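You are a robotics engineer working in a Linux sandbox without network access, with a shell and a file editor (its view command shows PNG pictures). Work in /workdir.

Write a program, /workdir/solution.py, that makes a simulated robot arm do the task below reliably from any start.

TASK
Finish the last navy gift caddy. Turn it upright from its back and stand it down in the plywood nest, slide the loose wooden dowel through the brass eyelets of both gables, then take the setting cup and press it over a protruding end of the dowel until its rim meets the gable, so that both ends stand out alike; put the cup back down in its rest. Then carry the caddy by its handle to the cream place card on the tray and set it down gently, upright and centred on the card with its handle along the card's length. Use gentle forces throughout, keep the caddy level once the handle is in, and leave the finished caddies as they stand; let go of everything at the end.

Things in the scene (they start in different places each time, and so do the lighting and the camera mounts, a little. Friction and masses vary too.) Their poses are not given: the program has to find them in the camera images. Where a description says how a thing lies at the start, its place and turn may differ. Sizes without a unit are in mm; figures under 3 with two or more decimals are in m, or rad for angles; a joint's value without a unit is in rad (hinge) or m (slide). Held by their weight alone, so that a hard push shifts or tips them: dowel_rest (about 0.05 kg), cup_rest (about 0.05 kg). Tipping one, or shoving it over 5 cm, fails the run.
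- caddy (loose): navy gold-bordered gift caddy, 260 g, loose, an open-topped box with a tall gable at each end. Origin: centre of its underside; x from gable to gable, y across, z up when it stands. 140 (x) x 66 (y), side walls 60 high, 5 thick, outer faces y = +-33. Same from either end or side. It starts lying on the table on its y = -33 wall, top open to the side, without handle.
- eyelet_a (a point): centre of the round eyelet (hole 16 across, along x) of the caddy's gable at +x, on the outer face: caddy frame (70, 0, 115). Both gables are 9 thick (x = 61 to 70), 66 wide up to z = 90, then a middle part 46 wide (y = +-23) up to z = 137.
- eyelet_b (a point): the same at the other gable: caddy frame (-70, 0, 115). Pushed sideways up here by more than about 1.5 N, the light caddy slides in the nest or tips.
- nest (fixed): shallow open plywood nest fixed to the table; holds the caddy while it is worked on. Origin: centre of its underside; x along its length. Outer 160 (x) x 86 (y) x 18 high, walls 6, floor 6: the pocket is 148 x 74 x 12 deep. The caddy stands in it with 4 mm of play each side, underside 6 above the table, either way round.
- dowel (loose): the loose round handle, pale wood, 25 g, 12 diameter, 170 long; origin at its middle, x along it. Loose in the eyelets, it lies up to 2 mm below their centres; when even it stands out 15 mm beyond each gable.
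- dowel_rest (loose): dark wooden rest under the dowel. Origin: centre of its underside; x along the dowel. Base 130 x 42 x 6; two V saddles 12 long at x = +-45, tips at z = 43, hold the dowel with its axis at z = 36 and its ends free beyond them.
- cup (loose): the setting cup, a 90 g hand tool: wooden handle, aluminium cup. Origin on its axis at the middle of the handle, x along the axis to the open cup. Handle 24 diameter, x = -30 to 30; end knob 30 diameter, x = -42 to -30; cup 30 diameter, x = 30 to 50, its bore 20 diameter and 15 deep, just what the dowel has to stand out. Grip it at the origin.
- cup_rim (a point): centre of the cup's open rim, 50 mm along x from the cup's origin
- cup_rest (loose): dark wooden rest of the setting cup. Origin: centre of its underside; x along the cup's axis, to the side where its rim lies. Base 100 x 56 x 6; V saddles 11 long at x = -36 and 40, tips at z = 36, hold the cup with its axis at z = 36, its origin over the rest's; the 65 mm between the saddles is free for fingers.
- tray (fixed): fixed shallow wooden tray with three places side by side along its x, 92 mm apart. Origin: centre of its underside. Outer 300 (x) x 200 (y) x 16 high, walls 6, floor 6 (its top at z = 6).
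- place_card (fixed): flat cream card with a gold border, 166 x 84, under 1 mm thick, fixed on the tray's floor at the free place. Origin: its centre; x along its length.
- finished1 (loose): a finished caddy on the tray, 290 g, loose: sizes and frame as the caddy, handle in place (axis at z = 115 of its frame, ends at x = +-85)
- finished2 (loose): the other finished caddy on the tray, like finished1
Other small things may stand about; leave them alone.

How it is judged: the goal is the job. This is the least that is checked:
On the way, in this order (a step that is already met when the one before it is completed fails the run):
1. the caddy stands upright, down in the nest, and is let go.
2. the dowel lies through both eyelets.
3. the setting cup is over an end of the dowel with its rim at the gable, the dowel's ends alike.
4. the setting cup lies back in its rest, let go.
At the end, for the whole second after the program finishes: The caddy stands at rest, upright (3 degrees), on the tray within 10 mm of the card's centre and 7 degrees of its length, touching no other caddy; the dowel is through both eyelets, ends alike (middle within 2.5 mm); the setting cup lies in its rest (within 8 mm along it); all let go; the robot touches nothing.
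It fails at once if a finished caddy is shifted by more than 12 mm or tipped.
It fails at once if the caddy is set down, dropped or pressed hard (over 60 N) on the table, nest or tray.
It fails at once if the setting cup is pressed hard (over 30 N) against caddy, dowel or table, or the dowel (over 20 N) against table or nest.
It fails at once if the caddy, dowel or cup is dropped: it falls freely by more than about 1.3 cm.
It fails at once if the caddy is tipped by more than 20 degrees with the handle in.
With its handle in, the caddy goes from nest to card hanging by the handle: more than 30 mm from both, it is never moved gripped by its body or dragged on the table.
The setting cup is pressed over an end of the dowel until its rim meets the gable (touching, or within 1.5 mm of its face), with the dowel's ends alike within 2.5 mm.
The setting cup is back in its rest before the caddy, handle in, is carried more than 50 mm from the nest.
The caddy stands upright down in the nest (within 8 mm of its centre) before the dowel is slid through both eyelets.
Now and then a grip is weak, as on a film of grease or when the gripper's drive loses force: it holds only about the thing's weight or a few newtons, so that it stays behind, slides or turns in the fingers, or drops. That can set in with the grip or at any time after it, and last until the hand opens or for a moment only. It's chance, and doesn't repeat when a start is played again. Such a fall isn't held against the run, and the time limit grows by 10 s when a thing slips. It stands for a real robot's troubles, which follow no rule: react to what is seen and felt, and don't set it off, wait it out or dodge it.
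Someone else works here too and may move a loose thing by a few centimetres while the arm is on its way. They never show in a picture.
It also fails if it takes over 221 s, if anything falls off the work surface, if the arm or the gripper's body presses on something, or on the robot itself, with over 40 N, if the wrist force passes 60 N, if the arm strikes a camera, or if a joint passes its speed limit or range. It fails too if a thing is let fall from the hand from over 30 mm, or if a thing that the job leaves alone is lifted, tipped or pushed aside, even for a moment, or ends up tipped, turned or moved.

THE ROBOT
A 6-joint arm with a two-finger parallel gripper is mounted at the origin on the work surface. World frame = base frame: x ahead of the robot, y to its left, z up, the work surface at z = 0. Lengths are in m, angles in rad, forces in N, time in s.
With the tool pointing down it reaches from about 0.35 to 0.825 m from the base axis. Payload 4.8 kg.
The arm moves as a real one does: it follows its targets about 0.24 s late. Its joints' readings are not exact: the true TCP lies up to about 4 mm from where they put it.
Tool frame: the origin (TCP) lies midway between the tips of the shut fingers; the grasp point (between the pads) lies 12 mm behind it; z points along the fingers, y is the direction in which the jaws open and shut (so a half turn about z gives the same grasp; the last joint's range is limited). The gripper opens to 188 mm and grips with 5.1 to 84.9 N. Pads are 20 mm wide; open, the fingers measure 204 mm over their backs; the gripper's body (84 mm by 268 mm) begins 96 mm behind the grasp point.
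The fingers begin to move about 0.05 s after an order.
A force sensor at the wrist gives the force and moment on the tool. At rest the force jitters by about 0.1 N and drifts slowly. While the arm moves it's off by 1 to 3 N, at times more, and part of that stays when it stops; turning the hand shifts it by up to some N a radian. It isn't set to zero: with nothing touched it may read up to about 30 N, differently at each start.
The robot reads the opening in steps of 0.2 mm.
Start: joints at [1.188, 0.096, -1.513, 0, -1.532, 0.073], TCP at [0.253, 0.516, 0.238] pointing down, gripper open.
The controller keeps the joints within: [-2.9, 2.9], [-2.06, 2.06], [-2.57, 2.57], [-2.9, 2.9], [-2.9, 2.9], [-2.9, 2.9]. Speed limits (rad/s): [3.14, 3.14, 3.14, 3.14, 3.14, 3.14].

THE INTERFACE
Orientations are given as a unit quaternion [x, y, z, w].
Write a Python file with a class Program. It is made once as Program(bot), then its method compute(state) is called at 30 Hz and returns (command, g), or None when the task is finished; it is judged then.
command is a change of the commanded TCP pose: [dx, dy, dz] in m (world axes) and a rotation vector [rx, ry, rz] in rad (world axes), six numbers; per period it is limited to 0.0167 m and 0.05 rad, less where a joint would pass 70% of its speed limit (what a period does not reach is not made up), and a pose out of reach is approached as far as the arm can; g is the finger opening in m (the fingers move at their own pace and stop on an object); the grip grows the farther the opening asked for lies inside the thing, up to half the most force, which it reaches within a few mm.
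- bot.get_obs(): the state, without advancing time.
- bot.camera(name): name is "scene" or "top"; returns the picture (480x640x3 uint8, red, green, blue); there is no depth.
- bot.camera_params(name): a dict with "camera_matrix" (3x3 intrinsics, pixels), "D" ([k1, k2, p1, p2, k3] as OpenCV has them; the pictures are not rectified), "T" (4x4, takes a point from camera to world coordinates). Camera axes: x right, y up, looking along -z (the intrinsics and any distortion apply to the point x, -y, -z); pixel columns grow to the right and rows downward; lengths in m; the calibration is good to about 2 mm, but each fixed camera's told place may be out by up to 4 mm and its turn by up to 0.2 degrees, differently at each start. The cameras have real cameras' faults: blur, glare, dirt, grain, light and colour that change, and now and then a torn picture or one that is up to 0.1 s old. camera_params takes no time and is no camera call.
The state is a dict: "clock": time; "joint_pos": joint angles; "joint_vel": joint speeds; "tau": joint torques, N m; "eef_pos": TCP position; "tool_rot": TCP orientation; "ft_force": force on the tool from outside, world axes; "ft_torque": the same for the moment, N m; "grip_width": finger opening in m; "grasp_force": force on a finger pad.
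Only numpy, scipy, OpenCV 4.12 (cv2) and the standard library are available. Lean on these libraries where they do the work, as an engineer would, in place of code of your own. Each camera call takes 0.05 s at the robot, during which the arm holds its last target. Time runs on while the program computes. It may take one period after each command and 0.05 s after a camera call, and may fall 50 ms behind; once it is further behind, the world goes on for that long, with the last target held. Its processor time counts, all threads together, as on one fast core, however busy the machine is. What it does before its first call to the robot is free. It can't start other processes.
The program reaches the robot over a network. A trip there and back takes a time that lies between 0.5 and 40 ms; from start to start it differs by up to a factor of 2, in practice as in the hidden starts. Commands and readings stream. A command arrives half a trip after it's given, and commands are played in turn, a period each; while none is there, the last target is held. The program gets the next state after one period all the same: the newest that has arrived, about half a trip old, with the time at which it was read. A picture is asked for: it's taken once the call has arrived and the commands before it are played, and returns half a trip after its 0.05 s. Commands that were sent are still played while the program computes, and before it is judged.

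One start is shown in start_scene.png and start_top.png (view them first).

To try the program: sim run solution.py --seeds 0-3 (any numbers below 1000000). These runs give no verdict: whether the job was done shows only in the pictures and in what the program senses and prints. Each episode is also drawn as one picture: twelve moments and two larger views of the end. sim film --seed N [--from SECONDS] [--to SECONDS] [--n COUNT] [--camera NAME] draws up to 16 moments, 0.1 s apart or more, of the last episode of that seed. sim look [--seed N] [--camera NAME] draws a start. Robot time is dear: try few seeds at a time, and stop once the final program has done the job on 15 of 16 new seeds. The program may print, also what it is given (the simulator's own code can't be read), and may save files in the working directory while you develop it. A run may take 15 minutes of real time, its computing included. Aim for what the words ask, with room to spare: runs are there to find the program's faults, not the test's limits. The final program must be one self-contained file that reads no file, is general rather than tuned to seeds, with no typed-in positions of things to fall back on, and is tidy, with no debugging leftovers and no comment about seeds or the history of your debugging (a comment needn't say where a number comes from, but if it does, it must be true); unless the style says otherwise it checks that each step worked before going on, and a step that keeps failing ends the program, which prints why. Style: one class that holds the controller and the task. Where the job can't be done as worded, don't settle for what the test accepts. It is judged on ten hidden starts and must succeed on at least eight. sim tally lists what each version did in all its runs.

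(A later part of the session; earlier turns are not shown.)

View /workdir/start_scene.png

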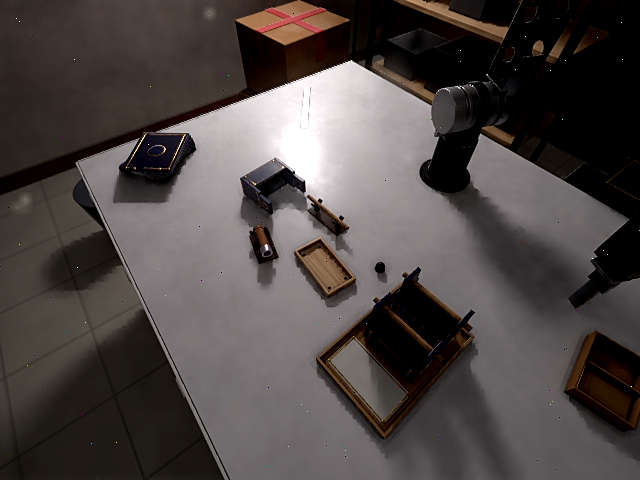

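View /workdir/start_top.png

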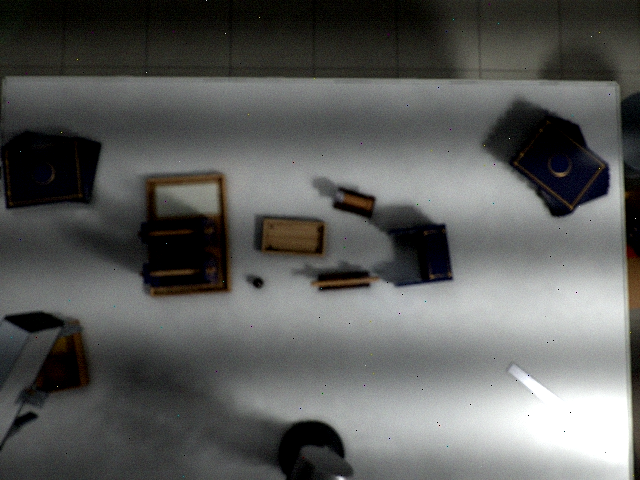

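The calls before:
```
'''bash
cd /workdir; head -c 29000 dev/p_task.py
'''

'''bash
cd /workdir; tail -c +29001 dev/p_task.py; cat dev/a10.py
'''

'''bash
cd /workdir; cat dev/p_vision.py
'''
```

```text
    # ------------------------------------------------------------------ the task

    def job(self):
        tries, reason = Counter(), 'its result is not as it should be'
        try:
            self.survey()
            self.spare_place = apply(self.things['caddy'], 65 * MM * Z) * (1, 1, 0)
            yield from self.feel_nest()
            while choice := self.next_step():
                step, name = choice
                tries[step] += 1
                self.require(tries[step] <= TRIES, f'{step.__name__} keeps failing: {reason}')
                self.note('step', step.__name__)
                before, upset = self.things[name], False
                try:
                    self.watching = True
                    yield from step()
                    self.watching = False
                except RuntimeError as trouble:
                    self.watching, reason, upset = False, trouble, True
                    self.note('TROUBLE', str(trouble))
                    yield from self.let_go()
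                yield from self.review(name, before, upset)
        except RuntimeError as failure:
            print(f'Stopped: {failure}.')
            yield from self.rise(TRAVEL)

    def let_go(self):
        """After trouble: put down what is still held, and open the hand."""
        if self.load > 10:
            yield from self.wait(.4)
        for way_out in (self.way_out, self.set_down):
            if self.lost or not self.held:
                break
            self.watching = self.go_on = True
            try:
                yield from way_out()
                break
            except RuntimeError:
                pass
        self.watching = False
        if self.held or self.state['grasp_force'] > 1:
            yield from self.release()
        yield from self.shift(-self.aim[:3, 2] * 20 * MM, .1)

    def review(self, name, before, upset):
        """See what a step on the named thing has come to, looking again if something is not found."""
        believed = dict(self.things)
        upset = upset or self.weakened
        self.weakened = False
        for attempt in range(3):
            yield from self.look()
            try:
                self.locate_all(name if upset else None, before)
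                return
            except RuntimeError:
                self.things = dict(believed)
                if attempt == 2:
                    raise

    def locate_all(self, upset, before):
        """Update the loose things and the job's progress; the thing named `upset` was at `before`."""
        placed = self.things['caddy']
        self.jolted |= self.finished and upset == 'caddy'
        self.locate_caddy([placed, before] if upset == 'caddy' else [placed], upset == 'caddy')
        gap = difference(np.eye(4), inv(placed) @ facing(self.things['caddy'], placed[:3, 0]))
        self.note('caddy off', gap / MM)
        if not self.finished:
            self.seated &= self.near('caddy', self.things['nest'] @ frame(FLOOR * Z), 8 * MM)
            if self.seated and abs(gap[1]) + GABLE * abs(gap[5]) < 3 * MM:
                # Sideways, the jaws that placed it know better than the cameras.
                self.things['caddy'] = placed @ frame(gap[0] * X)
            if not (self.threaded and self.seated):
                self.locate_rod('dowel', upset == 'dowel')
            self.threaded = self.near('dowel', self.handle_place(), 17 * MM)
            self.finished = self.pressed = self.pressed and not self.unevenness()
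        self.locate_rod('cup', upset == 'cup')
        self.note('dowel offset', apply(inv(self.handle_place()), self.things['dowel'][:3, 3]) / MM, 'cup', apply(inv(self.things['cup_rest']), self.things['cup'][:3, 3]) / MM)

    def near(self, name, pose, distance):
        """Whether a thing lies within `distance` of a pose and along it."""
        T = self.things[name]
        return norm((T - pose)[:3, 3]) < distance and abs(T[:3, 0] @ pose[:3, 0]) > np.cos(.08)

    def unevenness(self):
        """How far the dowel is seen to be off the caddy's middle, or 0 if that is in doubt.

        The cup sets it more finely than the cameras see, so they are heeded sooner after a jolt.
        """
        off = apply(inv(self.handle_place()), self.things['dowel'][:3, 3])
        return 0 if norm(off) < (2 if self.jolted else 4) * MM else np.copysign(norm(off), off[0])

    def in_its_rest(self, name, distance):
        return self.near(name, self.things[name + '_rest'] @ frame(REST_AXIS * Z), distance)

    def next_step(self):
        """The step that is due and the thing it handles, or None when the job is done."""
        upright = self.things['caddy'][2, 2] > np.cos(.6)
        if not self.finished:
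            if not upright:
                return self.turn_caddy, 'caddy'
            if not self.seated:
                return self.nest_caddy, 'caddy'
            if not self.threaded:
                return self.thread_dowel, 'dowel'
            if apply(inv(self.eyelet()), self.things['dowel'][:3, 3])[0] > GABLE + MM:
                return self.draw_dowel_back, 'dowel'
            return self.press_cup, 'cup'
        if not self.in_its_rest('cup', 5 * MM):
            return self.return_cup, 'cup'
        self.require(upright, 'the caddy has fallen over with its handle in')
        self.note('on card', apply(inv(self.things['card']), self.things['caddy'][:3, 3]) / MM, apply(inv(self.handle_place()), self.things['dowel'][:3, 3]) / MM)
        done = (self.near('caddy', self.things['card'], 6 * MM) and self.things['caddy'][2, 2] > np.cos(.05)
                and not self.unevenness())
        return None if done else (self.deliver, 'caddy')

    def feel_nest(self):
        """Touch the nest's floor and three walls to learn how the arm's readings are off."""
        nest = facing(self.things['nest'], (self.things['nest'] - self.things['tray'])[:3, 3])
        start, = self.best_route([[T] for T in self.grasps(nest, (TIP + FLOOR + 24 * MM) * Z)], 'nest')
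        yield from self.hover(start, 0)
        self.require((yield from self.lower(TIP + FLOOR + 4 * MM, 2, 12 * MM)), "the nest's floor was not felt")
        error = (self.hand[2, 3] - TIP - FLOOR) * Z
        middle = moved(start, error - 20 * MM * Z)
        yield from self.move(middle, .1)
        # Room: half the pocket less half the shut fingers' thickness or width.
        for side, room, doubt in ((nest[:3, 1], 29, 9), (-nest[:3, 1], 29, 3), (nest[:3, 0], 64, 9)):
            yield from self.move(moved(middle, side * (room - doubt) * MM), .2)
            yield from self.settle()
            wall = yield from self.feel(side, (2 * doubt + 5) * MM, 1.5, point=TIP * Z)
            self.require(wall is not None, "the nest's wall was not felt")
            miss = difference(middle, wall)[:3] @ side - room * MM
            middle = moved(middle, side * miss * (1 if doubt > 3 else .5))
        error[:2] = (middle - start)[:2, 3]
        self.note('offset', error / MM)
        yield from self.shift(-nest[:3, 0] * 10 * MM + 5 * MM * Z)
        self.offset = error
        self.aim, self.sent = moved(self.aim, -error), moved(self.sent, -error)

    def turn_caddy(self):
        """Grip the lying caddy by its gables with the hand leaning, and stand it up on the spot."""
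        caddy = self.things['caddy']
        self.require(abs(caddy[2, 0]) < .4, 'the caddy stands on a gable')
        point = apply(caddy, 48 * MM * Z)
        axis = unit(np.cross(caddy[:3, 2], Z))
        angle = np.arccos(caddy[2, 2])
        routes = []
        for above in self.grasps(rod_frame(point, np.cross(axis, Z)), (0, 0, 0)):
            grasp = moved(above, turn=-axis * angle / 2)
            routes.append([moved(above, 65 * MM * Z), grasp, moved(grasp, 40 * MM * Z, axis * angle)])
        hover, grasp, _ = self.best_route(routes, 'caddy')
        yield from self.hover(hover, 166 * MM)
        if abs(caddy[2, 2]) < .01:
            self.still_there(LYING, 55 * MM)
        yield from self.move(moved(grasp, 50 * MM * Z))
        yield from self.settle()
        yield from self.move(grasp, .06, 6)
        yield from self.grip('caddy', 2 * GABLE, caddy)
        yield from self.shift(39 * MM * Z, .1)
        yield from self.move(moved(self.aim, turn=axis * angle), .3, 9)
        borne = yield from self.lower(48 * MM, 2.5)
        self.note('stood', self.things['caddy'][:3, 3] / MM)
        self.require(borne and self.things['caddy'][2, 3] < 8 * MM, 'the caddy did not come to stand')
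        yield from self.release()
        yield from self.shift(-self.aim[:3, 2] * 30 * MM + 40 * MM * Z)
        T = self.things['caddy']
        self.things['caddy'] = frame(T[:3, 3] * (1, 1, 0), heading(T[:, 0]) * Z)

    def nest_caddy(self):
        """Grip the standing caddy by its side walls and lower it into the nest."""
        caddy, nest = self.things['caddy'], self.things['nest']
        seat = facing(nest, caddy[:3, 0]) @ frame(FLOOR * Z)
        routes = [[moved(T, .1 * Z), T, moved(seat @ inv(caddy) @ T, .05 * Z)]
                  for T in self.grasps(caddy, 42 * MM * Z)]
        _, grasp, _ = self.best_route(routes, 'caddy')
        # Go round the rests if there is a way, so that it can be carried low.
        vias = [moved(seat, (caddy - seat)[:3, 3] * s + seat[:3, 1] * aside)
                for s in (.25, .5, .75) for aside in np.arange(-.15, .151, .015)]
        via, room = max(((T, self.clearance([caddy, T, seat], RESTS + ('finished1', 'finished2'))) for T in vias),
                        key=lambda way: min(way[1], 30 * MM) - .1 * (norm((way[0] - caddy)[:2, 3])
                                                                     + norm((way[0] - seat)[:2, 3])))
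        height = (54 if room > 10 * MM else 80) * MM
        self.note('way', room / MM, via[:2, 3])
        yield from self.hover(moved(grasp, -grasp[:3, 2] * 45 * MM), 92 * MM)
        if caddy[2, 3] == 0:
            self.still_there(STANDING, 55 * MM)
        yield from self.move(grasp, .06, 6)
        yield from self.grip('caddy', 66 * MM, caddy)
        yield from self.shift((height - caddy[2, 3]) * Z, .1)
        yield from self.wait(.2)
        self.go_on = True
        for T in (via, seat):
            yield from self.move(self.carried_to(moved(T, (height - T[2, 3]) * Z)), .3, 12)
        goal = self.carried_to(seat)
        borne = yield from self.lower(goal[2, 3], 2.5)
        self.note('seat', difference(goal, self.hand) / MM)
        self.require(borne and self.hand[2, 3] < goal[2, 3] + 8 * MM, "the caddy did not reach the nest's floor")
        yield from self.release()
        self.things['caddy'], self.seated = seat, True

    def eyelet(self):
        """Frame of the eyelet at the caddy's end away from the tray, with x pointing inward."""
        caddy = self.things['caddy']
        return facing(caddy, (self.things['tray'] - caddy)[:3, 3]) @ frame((-GABLE, 0, EYELET))

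    def pick_rod(self, name, poses, along, goal):
        """Grip the dowel or the cup, as one of `poses`, so that it can be taken to `goal`."""
        width = 2 * WOODEN[name][2] * MM
        routes = []
        for rod in poses:
            for lean in (0, .35, -.35) if name == 'cup' else (0, .35):
                for T in self.grasps(rod @ frame(along * X, -lean * Y), (0, 0, 0)):
                    routes.append([moved(T, .1 * Z), T, goal @ inv(rod) @ T])
        _, grasp, end = self.best_route(routes, name)
        rod = grasp @ inv(end) @ goal
        resting = self.in_its_rest(name, 8 * MM)
        yield from self.hover(moved(grasp, 40 * MM * Z), width + (26 if resting else 20) * MM)
        if resting:
            self.still_there(self.in_rest(name), REST_AXIS)
        if grasp[2, 3] > TIP + 8 * MM:
            yield from self.move(grasp, .06, 6)
        else:
            yield from self.lower(TIP, 2)
            yield from self.shift(2 * MM * Z)
        yield from self.grip(name, width, rod)

    def thread_dowel(self):
        """Take the dowel by one end and slide it through both eyelets."""
        eyelet, dowel = self.eyelet(), self.things['dowel']
        inward, resting = eyelet[:3, 0], self.in_its_rest('dowel', 8 * MM)

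        def tip_at(x, y=0., z=0.):
            return eyelet @ frame((x - 85 * MM, y, z))

        def hemmed_in(T):
            end = apply(T, -77 * MM * X)
            return -min(.04, *(self.distance(end, name) for name in ('caddy', 'nest') + RESTS)) - end[2] / 4

        poses = [facing(dowel, inward), facing(dowel, -inward)]
        least = min(map(hemmed_in, poses))
        poses = poses[:1] if resting else [T for T in poses if hemmed_in(T) < least + 10 * MM]
        yield from self.pick_rod('dowel', poses, -77 * MM, tip_at(0))
        caught = apply(inv(self.things['dowel']), eyelet[:3, 3])
        if norm(caught[1:]) < 10 * MM and abs(caught[0]) < 90 * MM:
            yield from self.shift(self.things['dowel'][:3, 0] * (caught[0] - 100 * MM), .05, 6)
        else:
            yield from self.shift(25 * MM * Z, .08)
        self.way_out = self.lay_dowel_down

        # Touch the gable's top with the dowel to learn how it lies in the fingers.
        top = GABLE_TOP - EYELET + 6 * MM
        yield from self.travel(self.carried_to(tip_at(-15 * MM, z=top + 14 * MM)), eyelet[2, 3] + top + 14 * MM, .25)
        yield from self.trim()
        seen = self.seen_in_hand((0, -.25, .25, -.55, .55))
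        droop = abs(difference(self.in_hand, seen)[4])
        self.note('in hand', difference(self.in_hand, seen) / MM)
        self.require(droop < .35, 'the dowel has turned in the fingers')
        if droop > .05:
            self.in_hand = seen
            yield from self.move(self.carried_to(tip_at(-15 * MM, z=top + 14 * MM)), .2)
        high = yield from self.sound_dowel(tip_at(16 * MM, z=top), 73 * MM, .45)
        self.in_hand = self.in_hand @ moved(np.eye(4), turn=-high / .15 * Y, pivot=-77 * MM * X)
        if self.weakened or not resting or droop > .05 or abs(high) > 2.5 * MM:
            high = yield from self.sound_dowel(tip_at(106 * MM, z=top), -17 * MM, .9)
            self.in_hand = self.in_hand @ moved(np.eye(4), turn=high / .09 * Y, pivot=73 * MM * X)
        yield from self.move(self.carried_to(tip_at(-20 * MM, z=top + 6 * MM)), .12)
        yield from self.move(self.carried_to(tip_at(-20 * MM)), .1)
        yield from self.slide_dowel_in(eyelet)
        yield from self.release()

    def sound_dowel(self, pose, x, limit):
        """Lower the dowel to `pose`, where its point `x` should touch; returns how much higher that lies."""
        goal = self.carried_to(pose)
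        yield from self.move(moved(goal, 10 * MM * Z), .15)
        yield from self.settle()
        touch = yield from self.feel(-Z, 22 * MM, limit, ((3, 7), (10, 5)), apply(self.in_hand, x * X))
        self.require(touch is not None, 'the dowel did not meet the gable')
        # The dowel gives in the pads: contact began where the force started to rise.
        way, force = np.transpose(self.trace)
        give = max(np.arange(.2, 3.1, .1) * MM,
                   key=lambda d: np.corrcoef(np.maximum(way - way[-1] + d, 0), force)[0, 1])
        high = goal[2, 3] - touch[2, 3] - give
        self.note('high', high / MM, give / MM)
        yield from self.shift(10 * MM * Z)
        yield from self.wait(.2)
        return high

    def slide_dowel_in(self, eyelet):
        """Push the dowel through one eyelet and then the other, trying around each if it is missed."""
        tip = apply(self.in_hand, 85 * MM * X)
        free = self.tare[2]

        def way_out():
            inside = apply(inv(eyelet), apply(self.hand, tip))[0]
            yield from self.shift(-eyelet[:3, 0] * max(inside + 20 * MM, 0), .1)
            yield from self.lay_dowel_down()

        def push(line, start, stop, speeds):
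            yield from self.move(self.carried_to(line @ frame((start - 85 * MM) * X)), .06)
            yield from self.settle()
            rubbing = .6 * max(abs(self.tare[2] - free) - .4, 0)
            hit = yield from self.feel(line[:3, 0], stop - start, .6 + rubbing, speeds, tip)
            self.note('push', hit is None, np.max(self.trace, 0) * (1e3, 1))
            through = hit is None or self.trace[-1][0] > stop - start - 4 * MM
            if not through:
                yield from self.shift(-line[:3, 0] * 7 * MM, .05)
            return through

        self.way_out = way_out
        ring = [(0, 0), (0, 1), (0, -1), (1, 0), (-1, 0), (1, 1), (-1, 1), (1, -1), (-1, -1)]
        for y, z in ring:
            entry = eyelet @ frame(np.array([0, y, z]) * 2.2 * MM)
            if (yield from push(entry, -8 * MM, 15 * MM, ((15, 20), (9, 20)))):
                break
        else:
            raise RuntimeError('the dowel does not enter the first eyelet')
        self.go_on = True
        yield from self.feel(entry[:3, 0], 100 * MM, 3, ((0, 10, 85, 100), (20, 55, 55, 20)), tip)
        # A dowel that sags in a weak grip is levered up over the first eyelet.
        sag = [(0, 2.2), (0, 3.3), (0, 4.4)]
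        for y, z in ring[:1] + sag if self.weakened else ring[:5]:
            line = entry @ frame(rotvec=np.array([0, -z, y]) * 3 * MM / .131)
            if (yield from push(line, 123 * MM, 148 * MM, ((15, 20), (9, 14)))):
                break
        else:
            raise RuntimeError('the dowel does not enter the second eyelet')
        yield from self.shift(-MM * Z)

    def lay_dowel_down(self):
        """Lay the dowel on the free spot, on an arc that suits it however far it hangs down."""
        reach = 162 * MM
        ahead = unit(self.eyelet()[:3, 0] * (1, 1, 0))
        level = self.carried_to(rod_frame(self.spare_place + 6 * MM * Z, ahead))
        over = moved(level, (ahead + Z) * reach + 4 * MM * Z)
        yield from self.travel(over, 230 * MM, .35)
        yield from self.settle()
        for u in np.linspace(0, 1, 100):
            a = np.pi / 2 * (1 - u * u * (3 - 2 * u))
            pose = moved(level, reach * ((1 - np.cos(a)) * ahead + np.sin(a) * Z) + 4 * MM * Z)
            self.aim = moved(pose, max(TIP + 5 * MM - pose[2, 3], 0) * Z)
            yield
            self.require(self.load < 10, 'the dowel does not lie down')
        yield from self.shift(-2 * MM * Z)
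        yield from self.wait(.4)

    def draw_dowel_back(self):
        """Slide a dowel that went in too far back toward the side that the cup works from."""
        goal = self.eyelet() @ frame((GABLE - 7 * MM, 0, -PLAY))
        self.threaded = False
        yield from self.pick_rod('dowel', [facing(self.things['dowel'], goal[:3, 0])], 0, goal)
        yield from self.slide_dowel((goal - self.things['dowel'])[:3, 3] * (1, 1, 0))
        yield from self.release()

    def slide_dowel(self, step):
        """Lift the held dowel to the middle of its eyelets and slide it along."""
        yield from self.shift(PLAY * Z)
        yield from self.settle()
        hit = yield from self.feel(unit(step), norm(step), 1)
        self.require(hit is None, 'the dowel is stuck in its eyelets')
        yield from self.settle()

    def press_cup(self):
        """Press the setting cup over the dowel's end until its rim meets the gable, and put it back."""
        eyelet = self.eyelet()
        inward = eyelet[:3, 0]

        def rim_at(x):
            return eyelet @ frame((x - 50 * MM, 0, -PLAY))

        def way_out():
            inside = apply(inv(eyelet), apply(self.things['cup'], 50 * MM * X))[0]
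            yield from self.shift(-inward * max(inside + 36 * MM, 0), .08)
            yield from self.rest_cup(True)

        yield from self.pick_rod('cup', [self.things['cup']], 0, rim_at(0))
        rim = apply(self.in_hand, 50 * MM * X)
        yield from self.rise(CUP_WAY, .1)
        self.way_out = lambda: self.rest_cup(True)
        yield from self.carry_cup(self.carried_to(rim_at(-42 * MM)))
        yield from self.trim()
        slip = apply(self.seen_in_hand((0, -.4, .4)), 50 * MM * X) - rim
        self.note('in hand', slip / MM)
        self.require(norm(slip) < 8 * MM, 'the cup has shifted in the fingers')
        self.way_out, self.threaded = way_out, False
        yield from self.settle()
        touch = yield from self.feel(inward, 54 * MM, .6, ((27, 34), (22, 6)), rim)
        self.require(touch is not None, 'the cup did not meet the gable')
        depth = apply(inv(eyelet), apply(touch, rim))[0]
        self.note('rim at', depth / MM)
        self.require(depth > -6 * MM, 'the cup was stopped short of the gable')
        yield from self.shift(inward * max(MM, 1.5 * MM - depth), .02)
        yield from self.wait(.7)
        self.note('press', self.resistance(inward, rim))
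        self.pressed = self.go_on = True
        yield from self.move(self.carried_to(rim_at(-42 * MM)), .08)
        self.way_out = self.set_down
        yield from self.rest_cup(self.weakened)
        yield from self.release()

    def carry_cup(self, goal):
        """Take the hand to `goal`, crossing sideways only well in front of the caddy's end."""
        eyelet = self.eyelet()
        here, there = (apply(inv(eyelet), T[:3, 3]) for T in (self.aim, goal))
        if here[0] > -70 * MM and abs(here[1]) < 65 * MM:
            yield from self.rise(TRAVEL)
        clear = -92 * MM
        for T in (moved(self.aim, eyelet[:3, 0] * min(clear - here[0], 0)),
                  moved(goal, eyelet[:3, 0] * min(clear - there[0], 0)), goal):
            if norm(difference(self.aim, T)) > MM / 10:
                yield from self.move(T, .25)

    def rest_cup(self, slipped):
        """Lower the held cup into its rest; if it may have slipped, see first how it is held."""
        if slipped:
            yield from self.settle()
            self.in_hand = self.seen_in_hand((0, -.3, .3, -.6, .6, -.9, .9))
            self.note('cup in hand', difference(np.eye(4), self.in_hand))
        goal = self.carried_to(self.things['cup_rest'] @ frame(REST_AXIS * Z))
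        self.best_route([[goal]], 'cup')
        yield from self.rise(CUP_WAY, .1)
        yield from self.carry_cup(moved(goal, (CUP_WAY - REST_AXIS) * Z))
        yield from self.move(moved(goal, (22 if slipped else 12) * MM * Z), .1)
        self.require((yield from self.lower(goal[2, 3], 1.5)), 'the cup did not meet its rest')
        self.note('cup down', difference(goal, self.hand) / MM)

    def return_cup(self):
        """Fetch a cup that has ended up outside its rest."""
        yield from self.pick_rod('cup', [self.things['cup']], 0, self.things['cup_rest'] @ frame(REST_AXIS * Z))
        yield from self.rise(CUP_WAY, .1)
        self.go_on = True
        yield from self.rest_cup(self.weakened)
        yield from self.release()

    def deliver(self):
        """Carry the caddy by its handle to the card, going in between its neighbours lengthwise."""
        caddy, card = self.things['caddy'], self.things['card']
        place = facing(card, caddy[:3, 0])
        outward = facing(card, (self.things['nest'] - card)[:3, 3])[:3, 0]
        routes = [[moved(T, .05 * Z), T, place @ inv(caddy) @ T] for T in self.grasps(caddy, (EYELET - 10 * MM) * Z)]
        _, grasp, _ = self.best_route(routes, 'caddy')
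        way, out = [place], outward @ (caddy - place)[:3, 3]
        if not self.near('caddy', moved(place, outward * out), 18 * MM):
            way.insert(0, moved(place, outward * .2))
            if out < .19:
                way.insert(0, moved(caddy, outward * (.2 - out)))
        height = (54 if self.clearance([caddy] + way, RESTS) > 10 * MM else 74) * MM
        if self.near('caddy', place, 18 * MM):
            height = 24 * MM
        uneven = self.unevenness()
        yield from self.hover(moved(grasp, -grasp[:3, 2] * 40 * MM), 38 * MM)
        yield from self.move(grasp, .06, 6)
        yield from self.grip('caddy', 12 * MM, caddy @ frame(-2 * PLAY * Z))
        self.seated = False
        if uneven:
            yield from self.slide_dowel(-caddy[:3, 0] * uneven)
            self.in_hand = inv(self.hand) @ caddy @ frame(-PLAY * Z)
        empty = self.tare[2]
        yield from self.shift((height - self.things['caddy'][2, 3]) * Z, .06)
        yield from self.settle()
        self.require(empty - self.tare[2] > 1.2, 'the caddy does not hang from the hand')
        self.go_on = True
        for T in way:
            yield from self.move(self.carried_to(moved(T, (height - T[2, 3]) * Z)), .18, 8)
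        borne = yield from self.lower(self.carried_to(place)[2, 3], 1.6, 6 * MM)
        self.note('down', difference(self.carried_to(place), self.hand) / MM)
        self.require(borne, 'the caddy did not meet the card')
        yield from self.shift(-2 * MM * Z)
        yield from self.wait(.3)
        yield from self.release()
        self.things['caddy'] = place
```

```text
from ld import *
import glob,time
class Bot:
    def __init__(s,d): s.d=d; s.i=0
    def camera(s,c): s.i+=1; return s.d[c][s.i%5]
    def camera_params(s,c): return s.d[c+'_p']
    def get_obs(s): return s.d['obs']
lookstate=min(load('67705')[1],key=lambda p:abs(p['state']['clock']-41))['state']
for f in sorted(glob.glob('../data/cap_*.pkl')):
    P=Program(Bot(pickle.load(open(f,'rb')))); out=[]
    P.note=lambda *a: out.append('room %.0f'%a[1]) if a[0]=='way' else 0
    t=time.process_time(); P.survey(); t=time.process_time()-t; T=P.things
    out.append('%.1fs cad %.0f %.2f'%(t,np.degrees(heading(T['caddy'][:,0]))%360,P.match({'caddy':T['caddy']})))
    P.state=lookstate; br=P.best_route
    def spy(routes,target):
        r=br(routes,target); q=P.joints_along(r)
        out.append('%s lean%.0f m%.2f'%(target[:3],np.degrees(np.arccos(min(1,-r[-1][2,2]))),(JOINT_LIMITS-abs(q)).min())); return r
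    P.best_route=spy
    for step in('feel_nest','turn_caddy','nest_caddy','thread_dowel','press_cup','deliver'):
        if step=='nest_caddy': c=T['caddy']; T['caddy']=frame(apply(c,.048*Z)*(1,1,0),heading(c[:,0])*Z)
        if step=='thread_dowel': T['caddy']=T['nest']@frame(FLOOR*Z)
        try: next(getattr(P,step)())
        except RuntimeError as e: out.append('!!!'+str(e))
    print(f[-7:-4],' | '.join(out), 'cup', (apply(inv(P.eyelet()),T['cup'][:3,3])*1e3).round()[:2])
```

```text
    # ------------------------------------------------------------------ geometry

    @staticmethod
    def link_frames(q):
        """World frame of each joint, then of the tool."""
        frames, T = [], np.eye(4)
        for angle, axis, link in zip(q, AXES, LINKS):
            frames.append(T @ frame(rotvec=angle * axis))
            T = frames[-1] @ frame(link)
        return frames + [T @ frame(rotvec=np.pi * Z)]

    @staticmethod
    def solids(name, rod_scale=.7):
        """A thing as boxes, shape (n, 3, 2) in m; rods count as square bars."""
        boxes = [b[:6] for b in BOXES.get(name, [])]
        for x0, x1, radius, _ in RODS.get(name, []):
            r = radius * rod_scale
            boxes.append((x0, x1, -r, r, -r, r))
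        return np.reshape(boxes, (-1, 3, 2)) * MM

    @staticmethod
    def corners(boxes):
        """The eight corners of each box, shape (n, 8, 3)."""
        return boxes[:, np.arange(3), np.array(list(np.ndindex(2, 2, 2)))]

    def distance(self, points, name):
        """How far points lie from a thing's footprint on the table."""
        outline = apply(self.things[name], self.corners(self.solids(name, 1))).reshape(-1, 3)
        centre, size, angle = cv2.minAreaRect(np.float32(outline[:, :2]))
        local = apply(inv(frame((*centre, 0), np.radians(angle) * Z)), points)[..., :2]
        return norm(np.maximum(abs(local) - np.divide(size, 2), 0), axis=-1)

    def arm_solids(self):
        """Generous boxes round the arm and the hand, as (frame, boxes) pairs."""
        joints = self.link_frames(self.state['joint_pos'])
        w = self.state['grip_width'] / 2 / MM
        parts = [(joints[1], [(-70, 70, -150, 150, -70, 450)]),
                 (joints[3], [(-45, 45, -50, 50, -60, 480), (-55, 55, -95, 95, 470, 595)]),
                 (joints[6], [(-36, 36, -36, 36, -370, -200), (-47, 47, -139, 139, -215, -100),
                              (-12, 12, w, w + 12, -105, 1), (-12, 12, -w - 12, -w, -105, 1)])]
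        return [(T, np.reshape(boxes, (-1, 3, 2)) * MM) for T, boxes in parts]

    def box_edges(self, name):
        """Short pieces (centre, vector) of the outward edges of a thing's boxes."""
        boxes, pieces = self.solids(name), []
        for box in boxes:
            for axis in range(3):
                a, b = (axis + 1) % 3, (axis + 2) % 3
                length = box[axis, 1] - box[axis, 0]
                if length < 4 * MM:
                    continue
                n = int(np.ceil(length / (14 * MM)))
                around = np.zeros((4, 3))
                around[:, [a, b]] = np.array([(1, 1), (1, -1), (-1, 1), (-1, -1)]) * .3 * MM
                for i, j, k in np.ndindex(2, 2, n):
                    p = np.zeros(3)
                    p[[axis, a, b]] = box[axis, 0] + (k + .5) * length / n, box[a, i], box[b, j]
                    near = (p + around)[:, None]
                    inside = ((near > boxes[..., 0]) & (near < boxes[..., 1])).all(2).any(1)
                    if inside.sum() == 1:
                        pieces.append((p, np.eye(3)[axis] * length / n))
        return np.array(pieces)

    @staticmethod
    def rod_edges(name, eye):
        """Short pieces (centre, vector) of a rod's outline as seen from `eye` in its frame."""
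        side, pieces = unit(np.cross(X, eye)), []
        front = np.cross(side, X)
        for x0, x1, radius, _ in RODS[name]:
            x0, x1, radius = x0 * MM, x1 * MM, radius * MM
            n = int(np.ceil((x1 - x0) / (14 * MM)))
            for k, sign in np.ndindex(n, 2):
                pieces.append((X * (x0 + (k + .5) * (x1 - x0) / n) + (2 * sign - 1) * radius * side,
                               X * (x1 - x0) / n))
            for x, outward in ((x0, -1), (x1, 1)):
                if name == 'cup' and abs(x) < 35 * MM and radius < 14 * MM:
                    continue
                facing = outward * (eye[0] - x) > 0
                for angle in np.radians([-50, -25, 0, 25, 50]) + np.pi * facing:
                    c, s = np.cos(angle), np.sin(angle)
                    pieces.append((X * x + radius * (c * front + s * side),
                                   radius * .4 * (c * side - s * front)))
        return np.array(pieces)

    @staticmethod
    def hidden(points, eye, solids):
        """Which points have a box between them and the eye."""
        blocked = np.zeros(len(points), bool)
        for T, boxes in solids:
            local = inv(T)
            start = apply(local, points)
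            ray = (apply(local, eye) - start + 1e-12)[:, None, :, None]
            t = (boxes + np.array([.4, -.4]) * MM - start[:, None, :, None]) / ray
            enter, leave = t.min(3).max(2), t.max(3).min(2)
            blocked |= ((enter < leave) & (leave > 0) & (enter < 1)).any(1)
        return blocked

    # ------------------------------------------------------------------ vision

    def project(self, cam, points):
        """Pixels of world points."""
        params = self.cameras[cam]
        p = apply(inv(params['T']), points) * (1, -1, -1)
        x, y = p[..., 0] / p[..., 2], p[..., 1] / p[..., 2]
        k1, k2, p1, p2, k3 = params['D']
        r2 = x * x + y * y
        radial = 1 + r2 * (k1 + r2 * (k2 + r2 * k3))
        K = params['camera_matrix']
        return np.stack([K[0, 0] * (x * radial + 2 * p1 * x * y + p2 * (r2 + 2 * x * x)) + K[0, 2],
                         K[1, 1] * (y * radial + 2 * p2 * x * y + p1 * (r2 + 2 * y * y)) + K[1, 2]], -1)

    def sample(self, cam, pixels):
        return cv2.remap(self.pictures[cam], pixels.astype(np.float32), None, cv2.INTER_LINEAR,
                         borderMode=cv2.BORDER_REPLICATE)

    def take_pictures(self):
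        """Median of three shots per camera, in colours relative to the table's."""
        table = np.mgrid[.3:.8:.02, -.45:.45:.02, 0:1].reshape(3, -1).T
        for cam in self.cameras:
            a, b, c = (self.bot.camera(cam) for _ in range(3))
            median = np.maximum(np.minimum(a, b), np.minimum(np.maximum(a, b), c))
            self.pictures[cam] = median.astype(np.float32)
            colours = self.sample(cam, self.project(cam, table)[None])[0]
            lit = colours[colours.sum(1) >= np.median(colours.sum(1))]
            self.pictures[cam] /= np.median(lit, 0)

    @staticmethod
    def opponent(rgb):
        """Brightness and two colour differences, the latter stressed as shadows lack them."""
        mix = np.array([[1 / 3, 1 / 3, 1 / 3], [1.2, 0, -1.2], [-.5, 1, -.5]], np.float32)
        return rgb @ mix.T

    def relief(self, rgb):
        """Local colour contrast, evened out so that dim and bright places count alike."""
        colour = self.opponent(np.log(rgb + .15)) * np.float32((1, 1.5, 1.5))
        detail = colour - cv2.GaussianBlur(colour, (0, 0), 2)
        level = cv2.GaussianBlur((detail ** 2).sum(2), (0, 0), 2)
        return detail / np.sqrt(level + .08 ** 2)[..., None]

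    def edge_profiles(self, parts, cam, pivot, reach):
        """Edge strength across each visible piece of the parts' outlines.

        Returns the strengths at half-pixel steps up to `reach` pixels to either side, and how
        many pixels each piece moves sideways per unit of shift and of turn about the pivot.
        """
        eye = self.cameras[cam]['T'][:3, 3]
        centres, vectors, weights = [], [], []
        for name, T in parts.items():
            pieces = self.rod_edges(name, apply(inv(T), eye)) if name in RODS else self.edges[name]
            centres.append(apply(T, pieces[:, 0]))
            vectors.append(pieces[:, 1] @ T[:3, :3].T)
            blurred_rim = cam == 'top' and name in FIXED  # its shadow merges with it: go by colour
            weights.append(np.tile((0, 1.5, 1) if blurred_rim else (1, 1, 1), (len(pieces), 1)))
        centres, vectors, weights = np.vstack(centres), np.vstack(vectors), np.vstack(weights)
        solids = [(T, self.solids(name)) for name, T in {**self.things, **parts}.items()]
        pixels = self.project(cam, centres)
        along = self.project(cam, centres + vectors / 2) - self.project(cam, centres - vectors / 2)
        keep = ~self.hidden(centres, eye, solids + self.arm_solids()) & (norm(along, axis=1) > .4)
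        if keep.sum() < 4:
            return np.zeros((0, 4 * reach + 1)), np.zeros((0, 6))
        centres, pixels, along = centres[keep], pixels[keep], along[keep]
        across = unit(along)[:, ::-1] * (1, -1)
        shift = np.stack([((self.project(cam, centres + MM * axis) - pixels) * across).sum(1) / MM
                          for axis in (X, Y, Z)], 1)
        steps = np.arange(-2 * reach - 1, 2 * reach + 2)[:, None] / 2
        line = pixels[:, None] + steps * across[:, None]
        colour = self.opponent(np.mean([self.sample(cam, line + u * along[:, None])
                                        for u in (-.375, -.125, .125, .375)], 0))
        slope = norm((colour[:, 2:] - colour[:, :-2]) * weights[keep, None], axis=2)
        return np.log1p(slope / EDGE_SCALE[cam]), np.hstack([shift, np.cross(centres - pivot, shift)])

    def fit(self, parts, shift, turn, cams=CAMERAS, axes=np.eye(3)):
        """Move a rigid group of things so that its edges lie on those in the pictures.

        `shift` and `turn` give the search range along and about each column of `axes`.
        Returns the new poses and their match.
        """
        span = np.r_[shift, turn]
        basis = (np.kron(np.eye(2), axes) * span)[:, span > 0]
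        lead = next(iter(parts))
        centre = self.corners(self.solids(lead)).mean((0, 1))
        draws = np.random.default_rng(0).uniform(-1, 1, (400 * basis.shape[1], basis.shape[1]))
        total = np.zeros(basis.shape[1])
        for scale in (1, .4, .15):
            pivot = apply(parts[lead], centre)
            reach = int(4 + 600 * scale * (max(shift) + .1 * max(turn)))
            found = [self.edge_profiles(parts, cam, pivot, reach) for cam in cams]
            strength, motion = (np.vstack(arrays) for arrays in zip(*found))
            if len(strength) < 10:
                return parts, 0.
            motion = motion @ basis
            smooth = gaussian_filter1d(np.repeat(strength, 5, 1), 4 + .5 * (reach - 4), axis=1)
            rows = np.arange(len(strength))

            def cost(u, order=1):
                columns = 10 * (u @ motion.T + reach) + 2
                where = np.broadcast_arrays(rows, columns)
                gain = map_coordinates(smooth, where, order=order, mode='nearest').sum(-1)
                return .5 * ((u + total) ** 2).sum(-1) - gain

            u = 0 * total
            for size in (scale, scale / 3):
                trials = np.vstack([u, u + size * draws])
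                u = trials[np.argmin(cost(trials, 0))]
            simplex = u + np.vstack([0 * u, np.eye(len(u)) * scale / 10])
            u = minimize(cost, u, method='Nelder-Mead',
                         options={'initial_simplex': simplex, 'xatol': .005, 'fatol': .01}).x
            total, step = total + u, basis @ u
            parts = {name: moved(T, step[:3], step[3:], pivot) for name, T in parts.items()}
        return parts, self.match(parts, cams)

    def match(self, parts, cams=CAMERAS):
        """How much stronger the edges are on the parts' outlines than beside them.

        It counts for less the less of the outline is in sight.
        """
        strength = np.vstack([self.edge_profiles(parts, cam, 0 * X, 5)[0] for cam in cams])
        if len(strength) < 10:
            return 0.
        pieces = sum(len(self.edges[name]) if name in BOXES else 40 for name in parts) * len(cams)
        gain = np.sum(strength[:, 9:12].mean(1) - np.percentile(strength, 40, axis=1))
        return float(gain / (.75 * len(strength) + .12 * pieces))

    def candidates(self, parts, cam, height, turns, near=None, skip=(), count=4):
        """Likely placements of a group of things, given about the origin, in one picture.

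        The picture is mapped onto the plane at `height` and compared with painted templates.
        `turns` is the range of distinct turns in degrees, `near` a point and a radius to search
        in, and `skip` names things whose places are passed over.
        """
        outlines = [(apply(T, corners), part[-1]) for name, T in parts.items()
                    for corners, part in zip(self.corners(self.solids(name, 1)),
                                             BOXES.get(name, []) + RODS.get(name, []))]
        outlines.sort(key=lambda item: item[0][:, 2].max())
        radius = max(norm(c[:, :2], axis=1).max() for c, _ in outlines)
        cell = max(4 * MM, radius / 26)
        low, high = WORK_AREA if near is None else (near[0][:2] - near[1], near[0][:2] + near[1])
        eye = self.cameras[cam]['T'][:3, 3]
        lean = ((low + high) / 2 - eye[:2]) / (eye[2] - height)
        half = int((radius + height * norm(lean)) / cell) + 5
        xs, ys = (np.arange(lo - half * cell, hi + half * cell, cell) for lo, hi in zip(low, high))
        grid = np.stack(np.meshgrid(xs, ys, [height]), -1)[:, :, 0]
        picture = self.relief(self.sample(cam, self.project(cam, grid)))
        spots = grid[half:-half, half:-half]
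        scores, yaws = [], np.radians(np.arange(0, turns, 7.5))
        for yaw in yaws:
            template = np.ones((2 * half + 1, 2 * half + 1, 3), np.float32)
            for corners, colour in outlines:
                p = apply(frame(rotvec=yaw * Z), corners)
                p = (p[:, :2] + (p[:, 2:] - height) * lean) / cell + half
                cv2.fillConvexPoly(template, cv2.convexHull(np.int32(p * 16)), colour, shift=4)
            template = self.relief(cv2.GaussianBlur(template, (0, 0), .7))
            scores.append(cv2.matchTemplate(picture, template, cv2.TM_CCORR) / (template ** 2).sum())
        best, turn = np.max(scores, 0), np.argmax(scores, 0)
        for name in skip:
            best[self.distance(spots, name) < 10 * MM] = -1
        found = []
        for _ in range(count):
            at = np.unravel_index(np.argmax(best), best.shape)
            place = frame(spots[at] * (1, 1, 0), yaws[turn[at]] * Z)
            found.append(({name: place @ T for name, T in parts.items()}, best[at]))
            best[norm(spots - spots[at], axis=-1) < 25 * MM] = -1
        return found

    def detect(self, layouts, height, near=None, scouts=('top',), judges=CAMERAS, skip=()):
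        """The best placement of one of the layouts, each (parts, range of turns in degrees).

        Candidates come from the `scouts`' pictures and are fitted in the `judges`'.
        Returns the poses and their match.
        """
        fits = []
        for cam in scouts:
            found = [c for parts, turns in layouts for c in self.candidates(parts, cam, height, turns, near, skip)]
            found.sort(key=lambda c: -c[1])
            fits += [(*self.fit(parts, (12 * MM, 12 * MM, 0), (0, 0, .1), judges), likeness - found[0][1])
                     for parts, likeness in found[:6] if likeness > found[0][1] - .15]
        return max(fits, key=lambda f: f[1] + f[2])[:2]

    @staticmethod
    def tray_layout(free):
        """The tray with the card at place `free` (-1, 0 or 1) and finished caddies at the others."""
        places = [frame((92 * MM * k, 0, 6 * MM), np.pi / 2 * Z) for k in (free, *{-1, 0, 1} - {free})]
        return {'tray': np.eye(4), 'card': places[0], 'finished1': places[1], 'finished2': places[2],
                'handle1': places[1] @ frame(113 * MM * Z), 'handle2': places[2] @ frame(113 * MM * Z)}

    def shift_camera(self, cam, change):
        self.cameras[cam]['T'] = moved(self.cameras[cam]['T'], change[:3], change[3:])

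    def align_cameras(self, groups):
        """Correct both cameras, within their tolerances, until they agree on where things are."""
        marks = {cam: [] for cam in CAMERAS}
        for parts in groups:
            lead = next(iter(parts))
            for cam in CAMERAS:
                own = self.fit(parts, (9 * MM, 9 * MM, 0), (0, 0, .03), [cam])[0][lead]
                marks[cam].extend(apply(own, [(-.05, 0, 0), (.05, 0, 0)]))

        def seen(cam, change):
            points, eye = np.array(marks[cam]), self.cameras[cam]['T'][:3, 3]
            rays = Rotation.from_rotvec(change[3:]).apply(points - eye)
            eye = eye + change[:3]
            return (eye + rays * ((points[:, 2] - eye[2]) / rays[:, 2])[:, None])[:, :2]

        def residuals(u):
            scene, top = u.reshape(2, 6) * CAMERA_TOLERANCE
            return np.r_[((seen('scene', scene) - seen('top', top)) / (1.5 * MM)).ravel(), u]

        changes = least_squares(residuals, np.zeros(12), loss='soft_l1').x.reshape(2, 6)
        for cam, change in zip(CAMERAS, changes):
            self.shift_camera(cam, change * CAMERA_TOLERANCE)

    def survey(self):
        """Find every thing at the start."""
        self.take_pictures()
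        layouts = (self.tray_layout(0), 180), (self.tray_layout(1), 360)
        tray, _ = self.detect(layouts, 16 * MM, judges=['top'])
        other = self.fit(tray, (16 * MM, 16 * MM, 0), (0, 0, .03), ['scene'])[0]
        rough = difference(other['tray'], tray['tray']) * (1, 1, 0, 0, 0, 0)
        self.shift_camera('scene', rough)
        self.things.update(tray)
        groups = [tray]
        for layout, height in ((({'nest': np.eye(4)}, 180), 12 * MM), (self.in_rest('cup'), REST_AXIS),
                               (self.in_rest('dowel'), REST_AXIS), (LYING, 55 * MM)):
            parts, match = self.detect([layout], height, skip=self.things)
            if layout is LYING:  # dark like its own shadow: take a second, closer look
                near = apply(parts['caddy'], 65 * MM * Z), .1
                parts, match = self.detect([layout], height, near, CAMERAS, skip=self.things)
            self.require(match > FAINT, f'the {next(iter(parts))} is not to be seen')
            self.things.update(parts)
            groups.append(parts)
        for cam in CAMERAS:
            self.shift_camera(cam, -rough / 2)
        groups = [{name: moved(T, -rough[:3] / 2) for name, T in parts.items()} for parts in groups]
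        self.align_cameras(groups)
        for parts in groups:
            self.things.update(self.fit(parts, (6 * MM, 6 * MM, 0), (0, 0, .03))[0])
        self.things.update(self.fit({'card': self.things['card']}, (3 * MM, 3 * MM, 0), (0, 0, .02))[0])

    @staticmethod
    def in_rest(name):
        return {name: frame(REST_AXIS * Z), name + '_rest': np.eye(4)}, TURNS[name]

    def warmth(self, name, ends, cam):
        """How much more the colour of wood shows between pairs of ends than beside the line."""
        x0, x1, radius = WOODEN[name]
        eye = self.cameras[cam]['T'][:3, 3]
        middle, axis = ends.mean(-2), unit(ends[..., 1, :] - ends[..., 0, :])
        side = unit(np.cross(axis, eye - middle)) * (radius + 5) * MM
        points = middle[..., None, :] + np.linspace(-.47, .47, 16)[:, None] * (x1 - x0) * MM * axis[..., None, :]
        tints = []
        for k in (0, -1, 1):
            rgb = self.sample(cam, self.project(cam, points + k * side[..., None, :]).reshape(-1, 16, 2))
            tints.append(rgb[..., 0] - rgb[..., 2])
        return np.clip(tints[0] - np.maximum(tints[1], tints[2]), -.1, .4).mean(1).reshape(middle.shape[:-1])

    def evidence(self, name, T):
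        """Wood colour seen by the two cameras together where a rod would lie."""
        ends = apply(T, np.outer(WOODEN[name][:2], MM * X))
        return float(sum(self.warmth(name, ends, cam) for cam in CAMERAS))

    def wood_shift(self, name, T, reach):
        """How far along its axis, within `reach`, a rod's wood is seen to lie from pose T."""
        x0, x1, radius = WOODEN[name]
        points = apply(T, np.arange(x0 - reach, x1 + reach + 1)[:, None] * MM * X)
        blur = np.outer(X, (-2 * MM, 2 * MM))
        solids = [(P, self.solids(thing) + blur) for thing, P in self.things.items()]
        wooden = np.zeros(len(points))
        for cam in CAMERAS:
            eye = self.cameras[cam]['T'][:3, 3]
            side = unit(np.cross(T[:3, 0], eye - T[:3, 3])) * (radius + 5) * MM
            rgb = self.sample(cam, self.project(cam, np.array([points, points - side, points + side])))
            tints = rgb[..., 0] - rgb[..., 2]
            tint = tints[0] - tints[1:].mean(0)
            level = .3 * abs(np.percentile(tint, 75))
            seen = ~self.hidden(points, eye, solids + self.arm_solids())
            wooden += seen * np.clip(tint - level, -level, level)
        return (np.argmax(np.convolve(wooden, np.ones(x1 - x0 + 1), 'valid')) - reach) * MM

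    def loose_rod(self, name):
        """Places where a fallen rod may lie: on the table, or leaning on something."""
        radius = max(rod[2] for rod in RODS[name]) * MM
        x0, x1, _ = WOODEN[name]
        eye = self.cameras['top']['T'][:3, 3]
        props = ('caddy', 'nest') + RESTS
        highest = .15 if name == 'dowel' else .05
        heights = np.stack(np.meshgrid(*[np.arange(radius, highest, 3 * MM)] * 2), -1).reshape(-1, 2)
        heights = heights[abs(heights[:, 0] - heights[:, 1]) < .65 * (x1 - x0) * MM]
        poses = []
        for parts, _ in self.candidates({name: frame(radius * Z)}, 'top', radius, TURNS[name],
                                        skip=['tray'], count=6):
            T = self.fit(parts, (8 * MM, 8 * MM, 0), (0, 0, .1), ['top'])[0][name]
            if self.warmth(name, apply(T, [x0 * MM * X, x1 * MM * X]), 'top') < WOOD_SEEN / 4:
                continue
            T = T @ frame(self.wood_shift(name, T, 40) * X)
            line = apply(T, np.linspace(x0, x1, 9)[:, None] * MM * X)
            shift, turn = (4 * MM, 5 * MM, 0), (0, 0, .05)
            if min(self.distance(line, thing).min() for thing in props) == 0:
                rays = line[[0, -1]] - eye
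                ends = eye + rays * ((heights - eye[2]) / rays[:, 2])[..., None]
                a, b = ends[np.argmax(self.warmth(name, ends, 'scene') - .5 * heights.mean(1))]
                if max(a[2], b[2]) > radius + 7 * MM:
                    T = rod_frame((a + b) / 2, b - a) @ frame(-(x0 + x1) / 2 * MM * X)
                    shift, turn = (6 * MM, 5 * MM, 5 * MM), (0, .08, .05)
            fits = [self.fit({name: P}, shift, turn, axes=P[:3, :3])
                    for P in (T, T @ frame((x0 + x1) * MM * X, np.pi * Z))[:TURNS[name] // 180]]
            T = max(fits, key=lambda f: f[1])[0][name]
            poses.append(rod_frame(T[:3, 3], T[:3, 0]))
        return [T for T in poses if self.distance(T[:3, 3], 'tray') > 0]

    def locate_rest(self, name):
        """Update a rest, which may have been shifted; returns the rod's pose if it lies in it."""
        rest = name + '_rest'
        old = self.things[rest]
        parts, _ = self.detect([self.in_rest(name)], REST_AXIS, (old[:3, 3], 60 * MM))
        if self.evidence(name, parts[name]) < WOOD_SEEN:
            parts, _ = self.detect([({rest: np.eye(4)}, 180)], FLOOR, (old[:3, 3], 50 * MM))
        parts, _ = self.fit(parts, (4 * MM, 4 * MM, 0), (0, 0, .03))
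        self.things[rest] = facing(parts[rest], old[:3, 0])
        return self.along_axis(name, parts[name], 8 * MM) if name in parts else None

    def along_axis(self, name, T, reach):
        """Fit a rod that can only slide lengthwise, by about `reach` at most."""
        seen = self.fit({name: T}, (reach, 1.5 * MM, 0), (0, 0, 0), axes=T[:3, :3])[0][name]
        slid = apply(inv(T), seen[:3, 3])[0]
        return T @ frame(slid * X) if abs(slid) < 1.5 * reach else T

    def dowel_in_eyelets(self):
        """The dowel's pose if it lies in the eyelets: roughly by its colour, then by its ends."""
        even = self.handle_place()
        rough = self.wood_shift('dowel', even, 22)
        rough -= np.sign(rough) * min(abs(rough), 3 * MM)  # blur makes the longer end look longer still
        return self.along_axis('dowel', even @ frame(rough * X), 4 * MM)

    def locate_rod(self, name, upset):
        """Update the dowel or the cup; after an upset it is looked for everywhere."""
        del self.things[name]
        poses = [self.locate_rest(name)]
        if name == 'dowel' and self.seated:
            poses.append(self.dowel_in_eyelets())
        options = [(self.evidence(name, T) * 1.25, T) for T in poses if T is not None]
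        if upset or not options or max(score for score, _ in options) < WOOD_SEEN:
            options += [(self.evidence(name, T), T) for T in self.loose_rod(name)]
        self.note('rod', name, [(round(s, 2), (T[:3, 3] / MM).round().tolist()) for s, T in options])
        score, self.things[name] = max(options, key=lambda option: option[0], default=(0, np.eye(4)))
        self.require(score > WOOD_SEEN * .6, f'the {name} is not to be seen')

    def handle_place(self, caddy=None):
        """Where the dowel lies in the caddy when its ends are alike."""
        return (self.things['caddy'] if caddy is None else caddy) @ frame((EYELET - PLAY) * Z)

    def locate_caddy(self, guesses, upset):
        """Update the caddy from guesses at its pose; after an upset it is searched for too."""
        believed = self.things.pop('caddy')
        if self.finished:
            del self.things['dowel']

        def refined(T, shift, turn):
            parts = {'caddy': T, 'dowel': self.handle_place(T)} if self.finished else {'caddy': T}
            parts, match = self.fit(parts, shift, turn)
            return match, parts['caddy']

        def flat(T):
            return refined(T, (6 * MM, 6 * MM, 0), (0, 0, .05))

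        options = [flat(T) for T in guesses]
        if upset or max(match for match, _ in options) < 1.3 * FAINT:
            near = believed[:3, 3], .14
            standing = {'caddy': np.eye(4), 'dowel': self.handle_place(np.eye(4))}, 180
            for layout, height in [(standing, 90 * MM)] if self.finished else [(LYING, 55 * MM), (STANDING, 55 * MM)]:
                found = self.detect([layout], height, near, CAMERAS, skip=['finished1', 'finished2'])[0]
                options.append(flat(found['caddy']))
            T = max(options, key=lambda option: option[0])[1]
            outline = apply(T, self.edges['caddy'][:, 0])
            if min(self.distance(outline, name).min() for name in FIXED + RESTS) < 5 * MM:
                axes = frame(rotvec=heading(T[:, 0]) * Z)[:3, :3]
                for tilt in ((0, 0, 0), (.2, 0, 0), (-.2, 0, 0), (0, .12, 0), (0, -.12, 0)):
                    start = moved(T, 8 * MM * Z, axes @ tilt, apply(T, 70 * MM * Z))
                    match, leaning = refined(start, (10 * MM,) * 3, (.12, .08, .06))
                    options.append((match - .04, leaning))
        self.note('caddy', [(round(m, 2), (T[:3, 3] / MM).round().tolist(), round(np.degrees(np.arccos(T[2, 2].clip(-1, 1))))) for m, T in options])
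        match, self.things['caddy'] = max(options, key=lambda option: option[0])
        self.require(match > FAINT * .8, 'the caddy is not to be seen')
        if self.finished:
            self.things['dowel'] = self.dowel_in_eyelets()

    def still_there(self, layout, height):
        """Look again from close by, and complain if somebody has moved the thing."""
        name = next(iter(layout[0]))
        self.take_pictures()
        known = {part: self.things[part] for part in layout[0]}
        here, match = self.fit(known, (5 * MM, 5 * MM, 0), (0, 0, .05))
        centre = (known[name] @ inv(layout[0][name]))[:3, 3]
        there, rival = self.detect([layout], height, (centre, 60 * MM), ['scene'])
        gap = difference(known[name], (there if rival > match + .05 else here)[name])
        self.note('confirm', name, match, rival, gap[:2] / MM, np.degrees(gap[5]))
        if norm(gap[:2]) > 5 * MM or abs(np.sin(gap[5])) > .05:
            self.alarms[name] += 1
            # If the clear view keeps contradicting this half-hidden one, the clear view is right.
            self.require(self.alarms[name] > 2, f'the {name} was moved')

    def seen_in_hand(self, pitches):
        """The held rod's pose in the hand as the cameras see it; it can slide and turn between the pads."""
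        self.take_pictures()
        hand, name = self.hand, self.held
        options = []
        for pitch in pitches:
            parts, match = self.fit({name: hand @ frame(rotvec=pitch * Y) @ self.in_hand},
                                    (8 * MM, 1.5 * MM, 8 * MM), (0, .15, 0), axes=hand[:3, :3])
            seen = inv(hand) @ parts[name]
            doubt = .5 * min(abs(difference(self.in_hand, seen)[4]), .25)
            options.append((match + self.evidence(name, parts[name]) - doubt, seen))
        return max(options, key=lambda option: option[0])[1]
```

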